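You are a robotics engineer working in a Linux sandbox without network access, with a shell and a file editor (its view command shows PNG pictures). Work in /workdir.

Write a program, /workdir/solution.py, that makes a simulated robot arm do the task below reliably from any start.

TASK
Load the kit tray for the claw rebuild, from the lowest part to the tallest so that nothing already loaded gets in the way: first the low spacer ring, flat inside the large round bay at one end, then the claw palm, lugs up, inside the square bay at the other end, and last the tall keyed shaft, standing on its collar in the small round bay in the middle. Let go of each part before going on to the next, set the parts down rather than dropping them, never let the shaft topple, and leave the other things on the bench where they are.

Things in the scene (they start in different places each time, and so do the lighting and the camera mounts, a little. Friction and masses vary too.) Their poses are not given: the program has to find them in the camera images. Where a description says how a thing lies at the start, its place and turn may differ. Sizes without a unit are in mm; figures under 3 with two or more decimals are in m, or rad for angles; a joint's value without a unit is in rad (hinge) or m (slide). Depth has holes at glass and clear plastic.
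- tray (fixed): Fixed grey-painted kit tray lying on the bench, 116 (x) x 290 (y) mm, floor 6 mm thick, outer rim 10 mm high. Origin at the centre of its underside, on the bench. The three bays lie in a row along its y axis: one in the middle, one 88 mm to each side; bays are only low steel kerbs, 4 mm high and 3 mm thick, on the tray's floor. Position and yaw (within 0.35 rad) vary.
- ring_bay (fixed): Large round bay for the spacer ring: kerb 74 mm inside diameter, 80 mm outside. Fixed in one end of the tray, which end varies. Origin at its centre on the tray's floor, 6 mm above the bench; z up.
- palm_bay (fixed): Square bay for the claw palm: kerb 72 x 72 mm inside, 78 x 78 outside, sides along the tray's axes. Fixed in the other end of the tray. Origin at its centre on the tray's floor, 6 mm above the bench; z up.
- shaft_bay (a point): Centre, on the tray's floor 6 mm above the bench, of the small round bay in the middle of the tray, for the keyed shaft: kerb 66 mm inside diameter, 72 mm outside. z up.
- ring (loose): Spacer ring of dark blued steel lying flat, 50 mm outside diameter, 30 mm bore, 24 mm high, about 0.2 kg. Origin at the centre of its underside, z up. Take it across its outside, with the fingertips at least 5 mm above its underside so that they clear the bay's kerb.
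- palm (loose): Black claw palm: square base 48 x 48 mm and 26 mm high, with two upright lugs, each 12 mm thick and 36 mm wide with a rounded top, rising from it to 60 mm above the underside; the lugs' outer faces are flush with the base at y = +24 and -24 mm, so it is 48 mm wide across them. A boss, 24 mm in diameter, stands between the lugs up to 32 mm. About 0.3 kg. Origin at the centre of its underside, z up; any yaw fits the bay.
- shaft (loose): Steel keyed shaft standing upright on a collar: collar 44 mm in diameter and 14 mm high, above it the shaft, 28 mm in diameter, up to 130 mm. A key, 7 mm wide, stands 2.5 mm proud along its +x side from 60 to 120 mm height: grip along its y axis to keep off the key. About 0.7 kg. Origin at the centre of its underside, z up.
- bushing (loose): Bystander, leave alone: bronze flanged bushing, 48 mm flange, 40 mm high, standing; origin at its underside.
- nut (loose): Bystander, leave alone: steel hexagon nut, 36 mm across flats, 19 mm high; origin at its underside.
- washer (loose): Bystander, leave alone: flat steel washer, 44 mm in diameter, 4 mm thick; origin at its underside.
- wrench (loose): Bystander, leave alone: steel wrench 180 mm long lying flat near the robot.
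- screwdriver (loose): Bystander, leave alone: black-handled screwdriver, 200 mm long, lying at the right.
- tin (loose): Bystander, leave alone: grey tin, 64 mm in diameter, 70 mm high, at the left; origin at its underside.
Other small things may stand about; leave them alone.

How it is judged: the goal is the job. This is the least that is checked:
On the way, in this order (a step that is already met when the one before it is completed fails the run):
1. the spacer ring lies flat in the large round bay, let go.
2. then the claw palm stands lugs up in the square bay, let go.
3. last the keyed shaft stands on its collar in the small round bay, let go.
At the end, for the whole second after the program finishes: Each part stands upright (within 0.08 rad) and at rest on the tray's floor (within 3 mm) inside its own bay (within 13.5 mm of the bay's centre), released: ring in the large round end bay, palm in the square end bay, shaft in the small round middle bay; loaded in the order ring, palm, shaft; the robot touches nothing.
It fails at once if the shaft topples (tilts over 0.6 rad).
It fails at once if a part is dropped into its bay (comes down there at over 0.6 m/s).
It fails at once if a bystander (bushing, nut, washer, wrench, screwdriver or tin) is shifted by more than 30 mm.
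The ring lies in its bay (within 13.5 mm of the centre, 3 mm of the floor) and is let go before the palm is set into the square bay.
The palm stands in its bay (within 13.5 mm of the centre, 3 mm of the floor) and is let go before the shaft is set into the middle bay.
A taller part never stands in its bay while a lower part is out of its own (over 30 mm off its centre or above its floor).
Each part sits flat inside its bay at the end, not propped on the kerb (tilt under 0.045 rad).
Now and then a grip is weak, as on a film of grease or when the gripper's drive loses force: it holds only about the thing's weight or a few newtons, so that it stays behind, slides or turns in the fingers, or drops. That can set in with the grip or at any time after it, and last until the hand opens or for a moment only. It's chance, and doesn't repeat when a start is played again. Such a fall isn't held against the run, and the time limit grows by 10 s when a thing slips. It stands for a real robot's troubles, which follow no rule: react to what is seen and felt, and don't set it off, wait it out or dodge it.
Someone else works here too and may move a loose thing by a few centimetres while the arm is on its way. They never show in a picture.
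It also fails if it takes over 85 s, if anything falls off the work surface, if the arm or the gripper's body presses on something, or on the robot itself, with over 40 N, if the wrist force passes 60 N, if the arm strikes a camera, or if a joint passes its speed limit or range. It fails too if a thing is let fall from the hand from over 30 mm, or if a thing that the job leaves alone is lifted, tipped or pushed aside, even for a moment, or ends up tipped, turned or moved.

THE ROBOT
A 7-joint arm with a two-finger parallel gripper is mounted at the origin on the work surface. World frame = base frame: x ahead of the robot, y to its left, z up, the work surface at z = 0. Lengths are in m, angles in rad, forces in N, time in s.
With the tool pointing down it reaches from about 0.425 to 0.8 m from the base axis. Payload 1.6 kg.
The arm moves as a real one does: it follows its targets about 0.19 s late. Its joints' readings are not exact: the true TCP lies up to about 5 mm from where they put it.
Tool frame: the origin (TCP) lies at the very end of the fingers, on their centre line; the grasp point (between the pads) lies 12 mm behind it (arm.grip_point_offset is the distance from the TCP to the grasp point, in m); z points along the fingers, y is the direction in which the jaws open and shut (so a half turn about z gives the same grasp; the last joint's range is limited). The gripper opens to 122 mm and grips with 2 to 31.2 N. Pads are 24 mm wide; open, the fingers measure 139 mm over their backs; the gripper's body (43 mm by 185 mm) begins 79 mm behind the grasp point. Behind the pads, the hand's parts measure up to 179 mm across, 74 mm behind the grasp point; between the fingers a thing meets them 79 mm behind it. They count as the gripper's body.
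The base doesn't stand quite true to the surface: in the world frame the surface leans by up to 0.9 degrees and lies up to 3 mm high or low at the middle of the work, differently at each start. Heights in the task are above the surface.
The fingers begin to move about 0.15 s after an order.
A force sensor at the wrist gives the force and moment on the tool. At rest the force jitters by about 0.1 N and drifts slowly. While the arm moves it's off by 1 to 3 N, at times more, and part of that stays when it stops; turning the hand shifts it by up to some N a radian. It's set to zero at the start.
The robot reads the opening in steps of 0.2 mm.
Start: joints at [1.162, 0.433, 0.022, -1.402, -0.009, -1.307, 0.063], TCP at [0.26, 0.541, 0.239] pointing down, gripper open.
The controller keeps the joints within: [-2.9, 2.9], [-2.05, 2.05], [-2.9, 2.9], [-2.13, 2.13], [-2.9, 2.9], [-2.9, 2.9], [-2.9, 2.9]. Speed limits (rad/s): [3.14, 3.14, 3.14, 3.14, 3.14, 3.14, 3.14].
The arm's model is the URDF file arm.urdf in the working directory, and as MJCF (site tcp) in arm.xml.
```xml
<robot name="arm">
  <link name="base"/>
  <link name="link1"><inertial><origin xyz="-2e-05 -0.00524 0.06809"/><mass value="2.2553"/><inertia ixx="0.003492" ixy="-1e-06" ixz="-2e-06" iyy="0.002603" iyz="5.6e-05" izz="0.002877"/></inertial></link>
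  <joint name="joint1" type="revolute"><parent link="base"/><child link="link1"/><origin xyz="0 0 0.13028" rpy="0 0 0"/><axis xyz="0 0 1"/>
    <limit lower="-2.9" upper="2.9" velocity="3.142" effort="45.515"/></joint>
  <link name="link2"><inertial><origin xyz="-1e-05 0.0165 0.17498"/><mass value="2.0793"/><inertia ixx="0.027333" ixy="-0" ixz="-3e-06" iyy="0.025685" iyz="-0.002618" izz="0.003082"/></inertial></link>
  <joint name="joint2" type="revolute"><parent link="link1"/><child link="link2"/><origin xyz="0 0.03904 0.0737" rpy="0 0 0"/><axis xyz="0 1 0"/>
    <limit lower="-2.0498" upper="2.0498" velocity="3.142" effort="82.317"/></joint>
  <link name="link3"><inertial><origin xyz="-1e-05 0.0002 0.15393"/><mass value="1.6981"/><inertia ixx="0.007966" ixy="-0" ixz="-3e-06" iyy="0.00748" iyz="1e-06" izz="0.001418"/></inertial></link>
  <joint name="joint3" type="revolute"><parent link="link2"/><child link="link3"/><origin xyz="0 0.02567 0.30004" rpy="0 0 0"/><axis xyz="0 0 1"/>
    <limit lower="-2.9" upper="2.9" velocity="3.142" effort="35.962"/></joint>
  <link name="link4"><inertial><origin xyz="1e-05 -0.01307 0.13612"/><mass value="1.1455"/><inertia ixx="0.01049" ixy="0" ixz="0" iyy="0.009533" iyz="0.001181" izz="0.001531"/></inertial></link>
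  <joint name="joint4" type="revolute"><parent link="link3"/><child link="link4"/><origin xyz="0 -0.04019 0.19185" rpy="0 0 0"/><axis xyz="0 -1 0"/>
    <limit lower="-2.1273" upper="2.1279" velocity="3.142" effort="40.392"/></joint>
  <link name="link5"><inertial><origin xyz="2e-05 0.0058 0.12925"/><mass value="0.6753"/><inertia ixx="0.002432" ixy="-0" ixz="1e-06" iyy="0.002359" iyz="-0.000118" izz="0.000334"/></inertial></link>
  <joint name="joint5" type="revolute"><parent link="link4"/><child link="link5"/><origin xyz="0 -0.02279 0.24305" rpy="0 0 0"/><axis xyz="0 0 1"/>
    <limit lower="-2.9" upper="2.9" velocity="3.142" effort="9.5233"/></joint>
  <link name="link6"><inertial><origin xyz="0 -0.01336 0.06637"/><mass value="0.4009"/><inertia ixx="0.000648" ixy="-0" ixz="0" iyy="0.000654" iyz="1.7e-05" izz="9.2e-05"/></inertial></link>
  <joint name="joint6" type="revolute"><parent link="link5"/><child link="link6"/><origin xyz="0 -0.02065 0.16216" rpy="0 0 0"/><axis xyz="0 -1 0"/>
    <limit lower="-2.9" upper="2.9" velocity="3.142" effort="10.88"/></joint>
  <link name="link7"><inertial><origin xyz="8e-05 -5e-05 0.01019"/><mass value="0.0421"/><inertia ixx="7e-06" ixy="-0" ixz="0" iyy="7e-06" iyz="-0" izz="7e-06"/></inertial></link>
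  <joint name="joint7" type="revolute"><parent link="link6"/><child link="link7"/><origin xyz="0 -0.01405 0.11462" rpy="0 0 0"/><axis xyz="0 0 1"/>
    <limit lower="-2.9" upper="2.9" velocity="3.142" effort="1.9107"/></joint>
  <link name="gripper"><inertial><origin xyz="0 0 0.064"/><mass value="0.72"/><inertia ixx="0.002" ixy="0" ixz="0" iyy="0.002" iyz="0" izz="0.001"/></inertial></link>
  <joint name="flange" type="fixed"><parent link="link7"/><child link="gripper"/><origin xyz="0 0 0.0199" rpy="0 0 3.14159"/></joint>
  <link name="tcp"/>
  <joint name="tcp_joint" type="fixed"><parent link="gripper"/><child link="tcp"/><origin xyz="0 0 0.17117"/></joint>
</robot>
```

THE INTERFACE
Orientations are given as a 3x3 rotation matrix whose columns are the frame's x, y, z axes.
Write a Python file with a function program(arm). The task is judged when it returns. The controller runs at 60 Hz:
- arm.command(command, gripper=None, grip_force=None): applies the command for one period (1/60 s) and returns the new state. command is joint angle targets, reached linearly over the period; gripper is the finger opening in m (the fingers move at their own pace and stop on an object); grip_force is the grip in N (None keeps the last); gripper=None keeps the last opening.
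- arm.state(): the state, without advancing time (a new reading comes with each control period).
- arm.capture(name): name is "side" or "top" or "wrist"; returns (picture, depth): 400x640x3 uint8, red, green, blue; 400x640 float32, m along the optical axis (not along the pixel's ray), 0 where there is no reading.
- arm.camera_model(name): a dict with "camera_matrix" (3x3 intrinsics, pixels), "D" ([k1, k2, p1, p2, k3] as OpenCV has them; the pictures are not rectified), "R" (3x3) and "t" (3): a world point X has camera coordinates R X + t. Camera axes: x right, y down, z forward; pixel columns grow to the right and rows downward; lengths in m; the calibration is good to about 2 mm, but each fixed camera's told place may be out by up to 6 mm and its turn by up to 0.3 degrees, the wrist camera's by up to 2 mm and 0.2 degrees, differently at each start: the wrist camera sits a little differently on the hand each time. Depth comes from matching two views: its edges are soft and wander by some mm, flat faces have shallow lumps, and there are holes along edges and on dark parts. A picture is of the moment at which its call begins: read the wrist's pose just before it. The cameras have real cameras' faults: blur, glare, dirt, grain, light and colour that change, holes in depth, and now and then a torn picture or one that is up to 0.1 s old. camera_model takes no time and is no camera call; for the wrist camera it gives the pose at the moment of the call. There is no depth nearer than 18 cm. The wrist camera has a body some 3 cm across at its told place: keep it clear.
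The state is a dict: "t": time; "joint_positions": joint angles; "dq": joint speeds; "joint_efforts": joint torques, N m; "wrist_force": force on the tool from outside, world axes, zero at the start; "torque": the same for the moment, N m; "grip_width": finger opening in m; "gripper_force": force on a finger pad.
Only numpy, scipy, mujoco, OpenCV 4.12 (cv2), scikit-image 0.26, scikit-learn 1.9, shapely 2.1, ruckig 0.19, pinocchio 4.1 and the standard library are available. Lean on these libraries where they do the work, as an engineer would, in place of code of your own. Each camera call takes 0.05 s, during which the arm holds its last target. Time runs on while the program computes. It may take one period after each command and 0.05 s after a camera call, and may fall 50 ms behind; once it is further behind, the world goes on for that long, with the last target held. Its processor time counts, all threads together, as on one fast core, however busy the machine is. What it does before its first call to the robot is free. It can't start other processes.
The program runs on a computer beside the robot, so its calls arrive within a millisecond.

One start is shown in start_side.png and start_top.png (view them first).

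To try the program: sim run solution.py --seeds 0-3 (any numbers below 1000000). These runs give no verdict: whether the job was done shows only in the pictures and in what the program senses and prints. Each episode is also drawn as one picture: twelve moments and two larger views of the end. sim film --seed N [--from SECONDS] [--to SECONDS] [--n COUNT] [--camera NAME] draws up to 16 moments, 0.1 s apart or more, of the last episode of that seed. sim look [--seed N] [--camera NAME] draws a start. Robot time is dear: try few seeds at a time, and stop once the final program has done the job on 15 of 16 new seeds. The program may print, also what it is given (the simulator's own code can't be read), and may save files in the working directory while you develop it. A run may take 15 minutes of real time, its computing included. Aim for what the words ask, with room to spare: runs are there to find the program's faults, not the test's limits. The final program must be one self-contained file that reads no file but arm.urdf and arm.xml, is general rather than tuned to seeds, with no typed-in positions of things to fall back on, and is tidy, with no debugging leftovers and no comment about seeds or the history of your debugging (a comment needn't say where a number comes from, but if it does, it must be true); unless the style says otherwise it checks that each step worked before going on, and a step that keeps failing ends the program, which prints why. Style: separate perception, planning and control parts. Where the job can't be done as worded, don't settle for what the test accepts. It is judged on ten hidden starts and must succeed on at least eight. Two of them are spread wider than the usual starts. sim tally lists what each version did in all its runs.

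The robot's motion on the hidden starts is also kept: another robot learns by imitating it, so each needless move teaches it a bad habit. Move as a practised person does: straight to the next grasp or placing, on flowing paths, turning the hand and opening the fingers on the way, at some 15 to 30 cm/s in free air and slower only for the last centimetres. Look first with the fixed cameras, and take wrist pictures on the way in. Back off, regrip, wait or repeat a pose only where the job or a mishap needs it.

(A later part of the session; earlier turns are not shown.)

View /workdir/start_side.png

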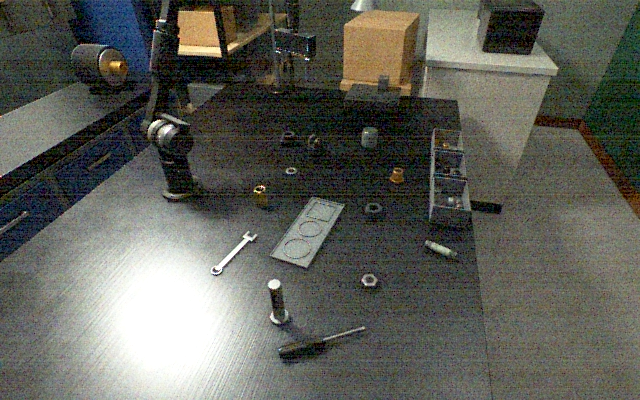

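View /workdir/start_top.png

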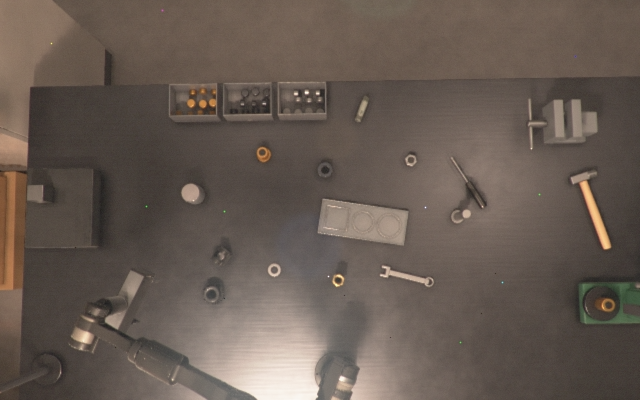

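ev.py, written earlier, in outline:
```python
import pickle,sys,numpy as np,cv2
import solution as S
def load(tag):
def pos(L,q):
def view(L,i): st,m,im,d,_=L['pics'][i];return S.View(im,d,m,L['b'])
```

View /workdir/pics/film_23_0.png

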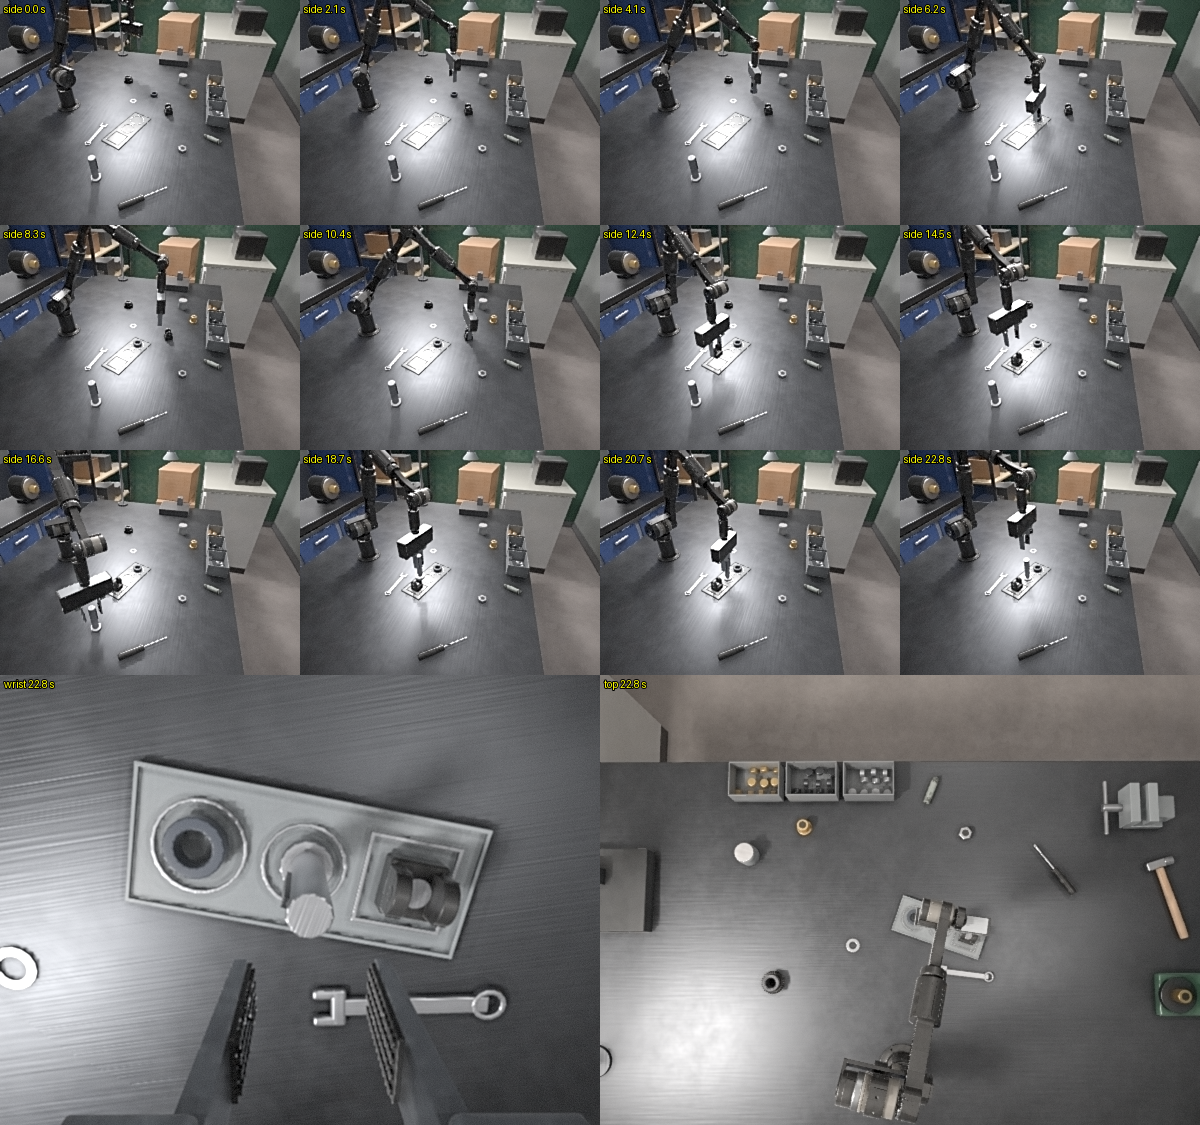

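```bash
cd /workdir; cat > k.py <<'E'
from ev import *
rows=[]
for tag in sys.argv[1:]:
    L=load(tag);cols=[]
    for t,i,n,p,r,m,dt,x in L['ev']:
        if n=='part' and p=='shaft' and r is not None:
            v=view(L,i);c=S.CloseView(v,x[0]);u,w=v.pixels(np.r_[r[:2],.11]).astype(int)
            P=v.cloud();P[...,2]-=c.bench_level(P[...,:2]);rad=np.hypot(*(P[...,:2]-r[:2]).transpose(2,0,1))
            cc=cv2.applyColorMap(np.clip((rad-.010)/.010*255,0,255).astype(np.uint8),cv2.COLORMAP_TURBO);cc[(v.depth==0)|(P[...,2]<.04)]=0;cc[(P[...,2]>.124)&(v.depth>0)]=255
            cr=lambda im:cv2.resize(cv2.getRectSubPix(np.ascontiguousarray(im),(100,100),(float(u),float(w))),None,fx=2.6,fy=2.6,interpolation=cv2.INTER_NEAREST)
            Q=P[(v.depth>0)&(rad<.03)&(P[...,2]>.055)];o=np.zeros((260,260,3),np.uint8)
            for q in Q[np.argsort(-Q[:,2])]:
                a=((q[:2]-r[:2])*5000+130).astype(int);cv2.circle(o,(int(259-a[1]),int(259-a[0])),1,(90,90,90) if q[2]>.124 else (0,0,255) if q[2]>.115 else (0,255,0),-1)
            cv2.circle(o,(130,130),70,(255,255,0))
            cols.append(np.vstack([cr(v.picture[...,::-1]),cr(cc),o]))
    cols=cols[-6:]
    while len(cols)<6: cols.append(cols[0]*0)
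    rows.append(np.hstack(cols))
cv2.imwrite('d/a.png',np.vstack(rows))
E
python3 k.py 10128 52763; python3 -c "
from ev import *
L=load('10128');sheet(L,[5,7,15,17,24,27],'d/b.png',2,.03)"
```

View /workdir/d/a.png

View /workdir/d/b.png

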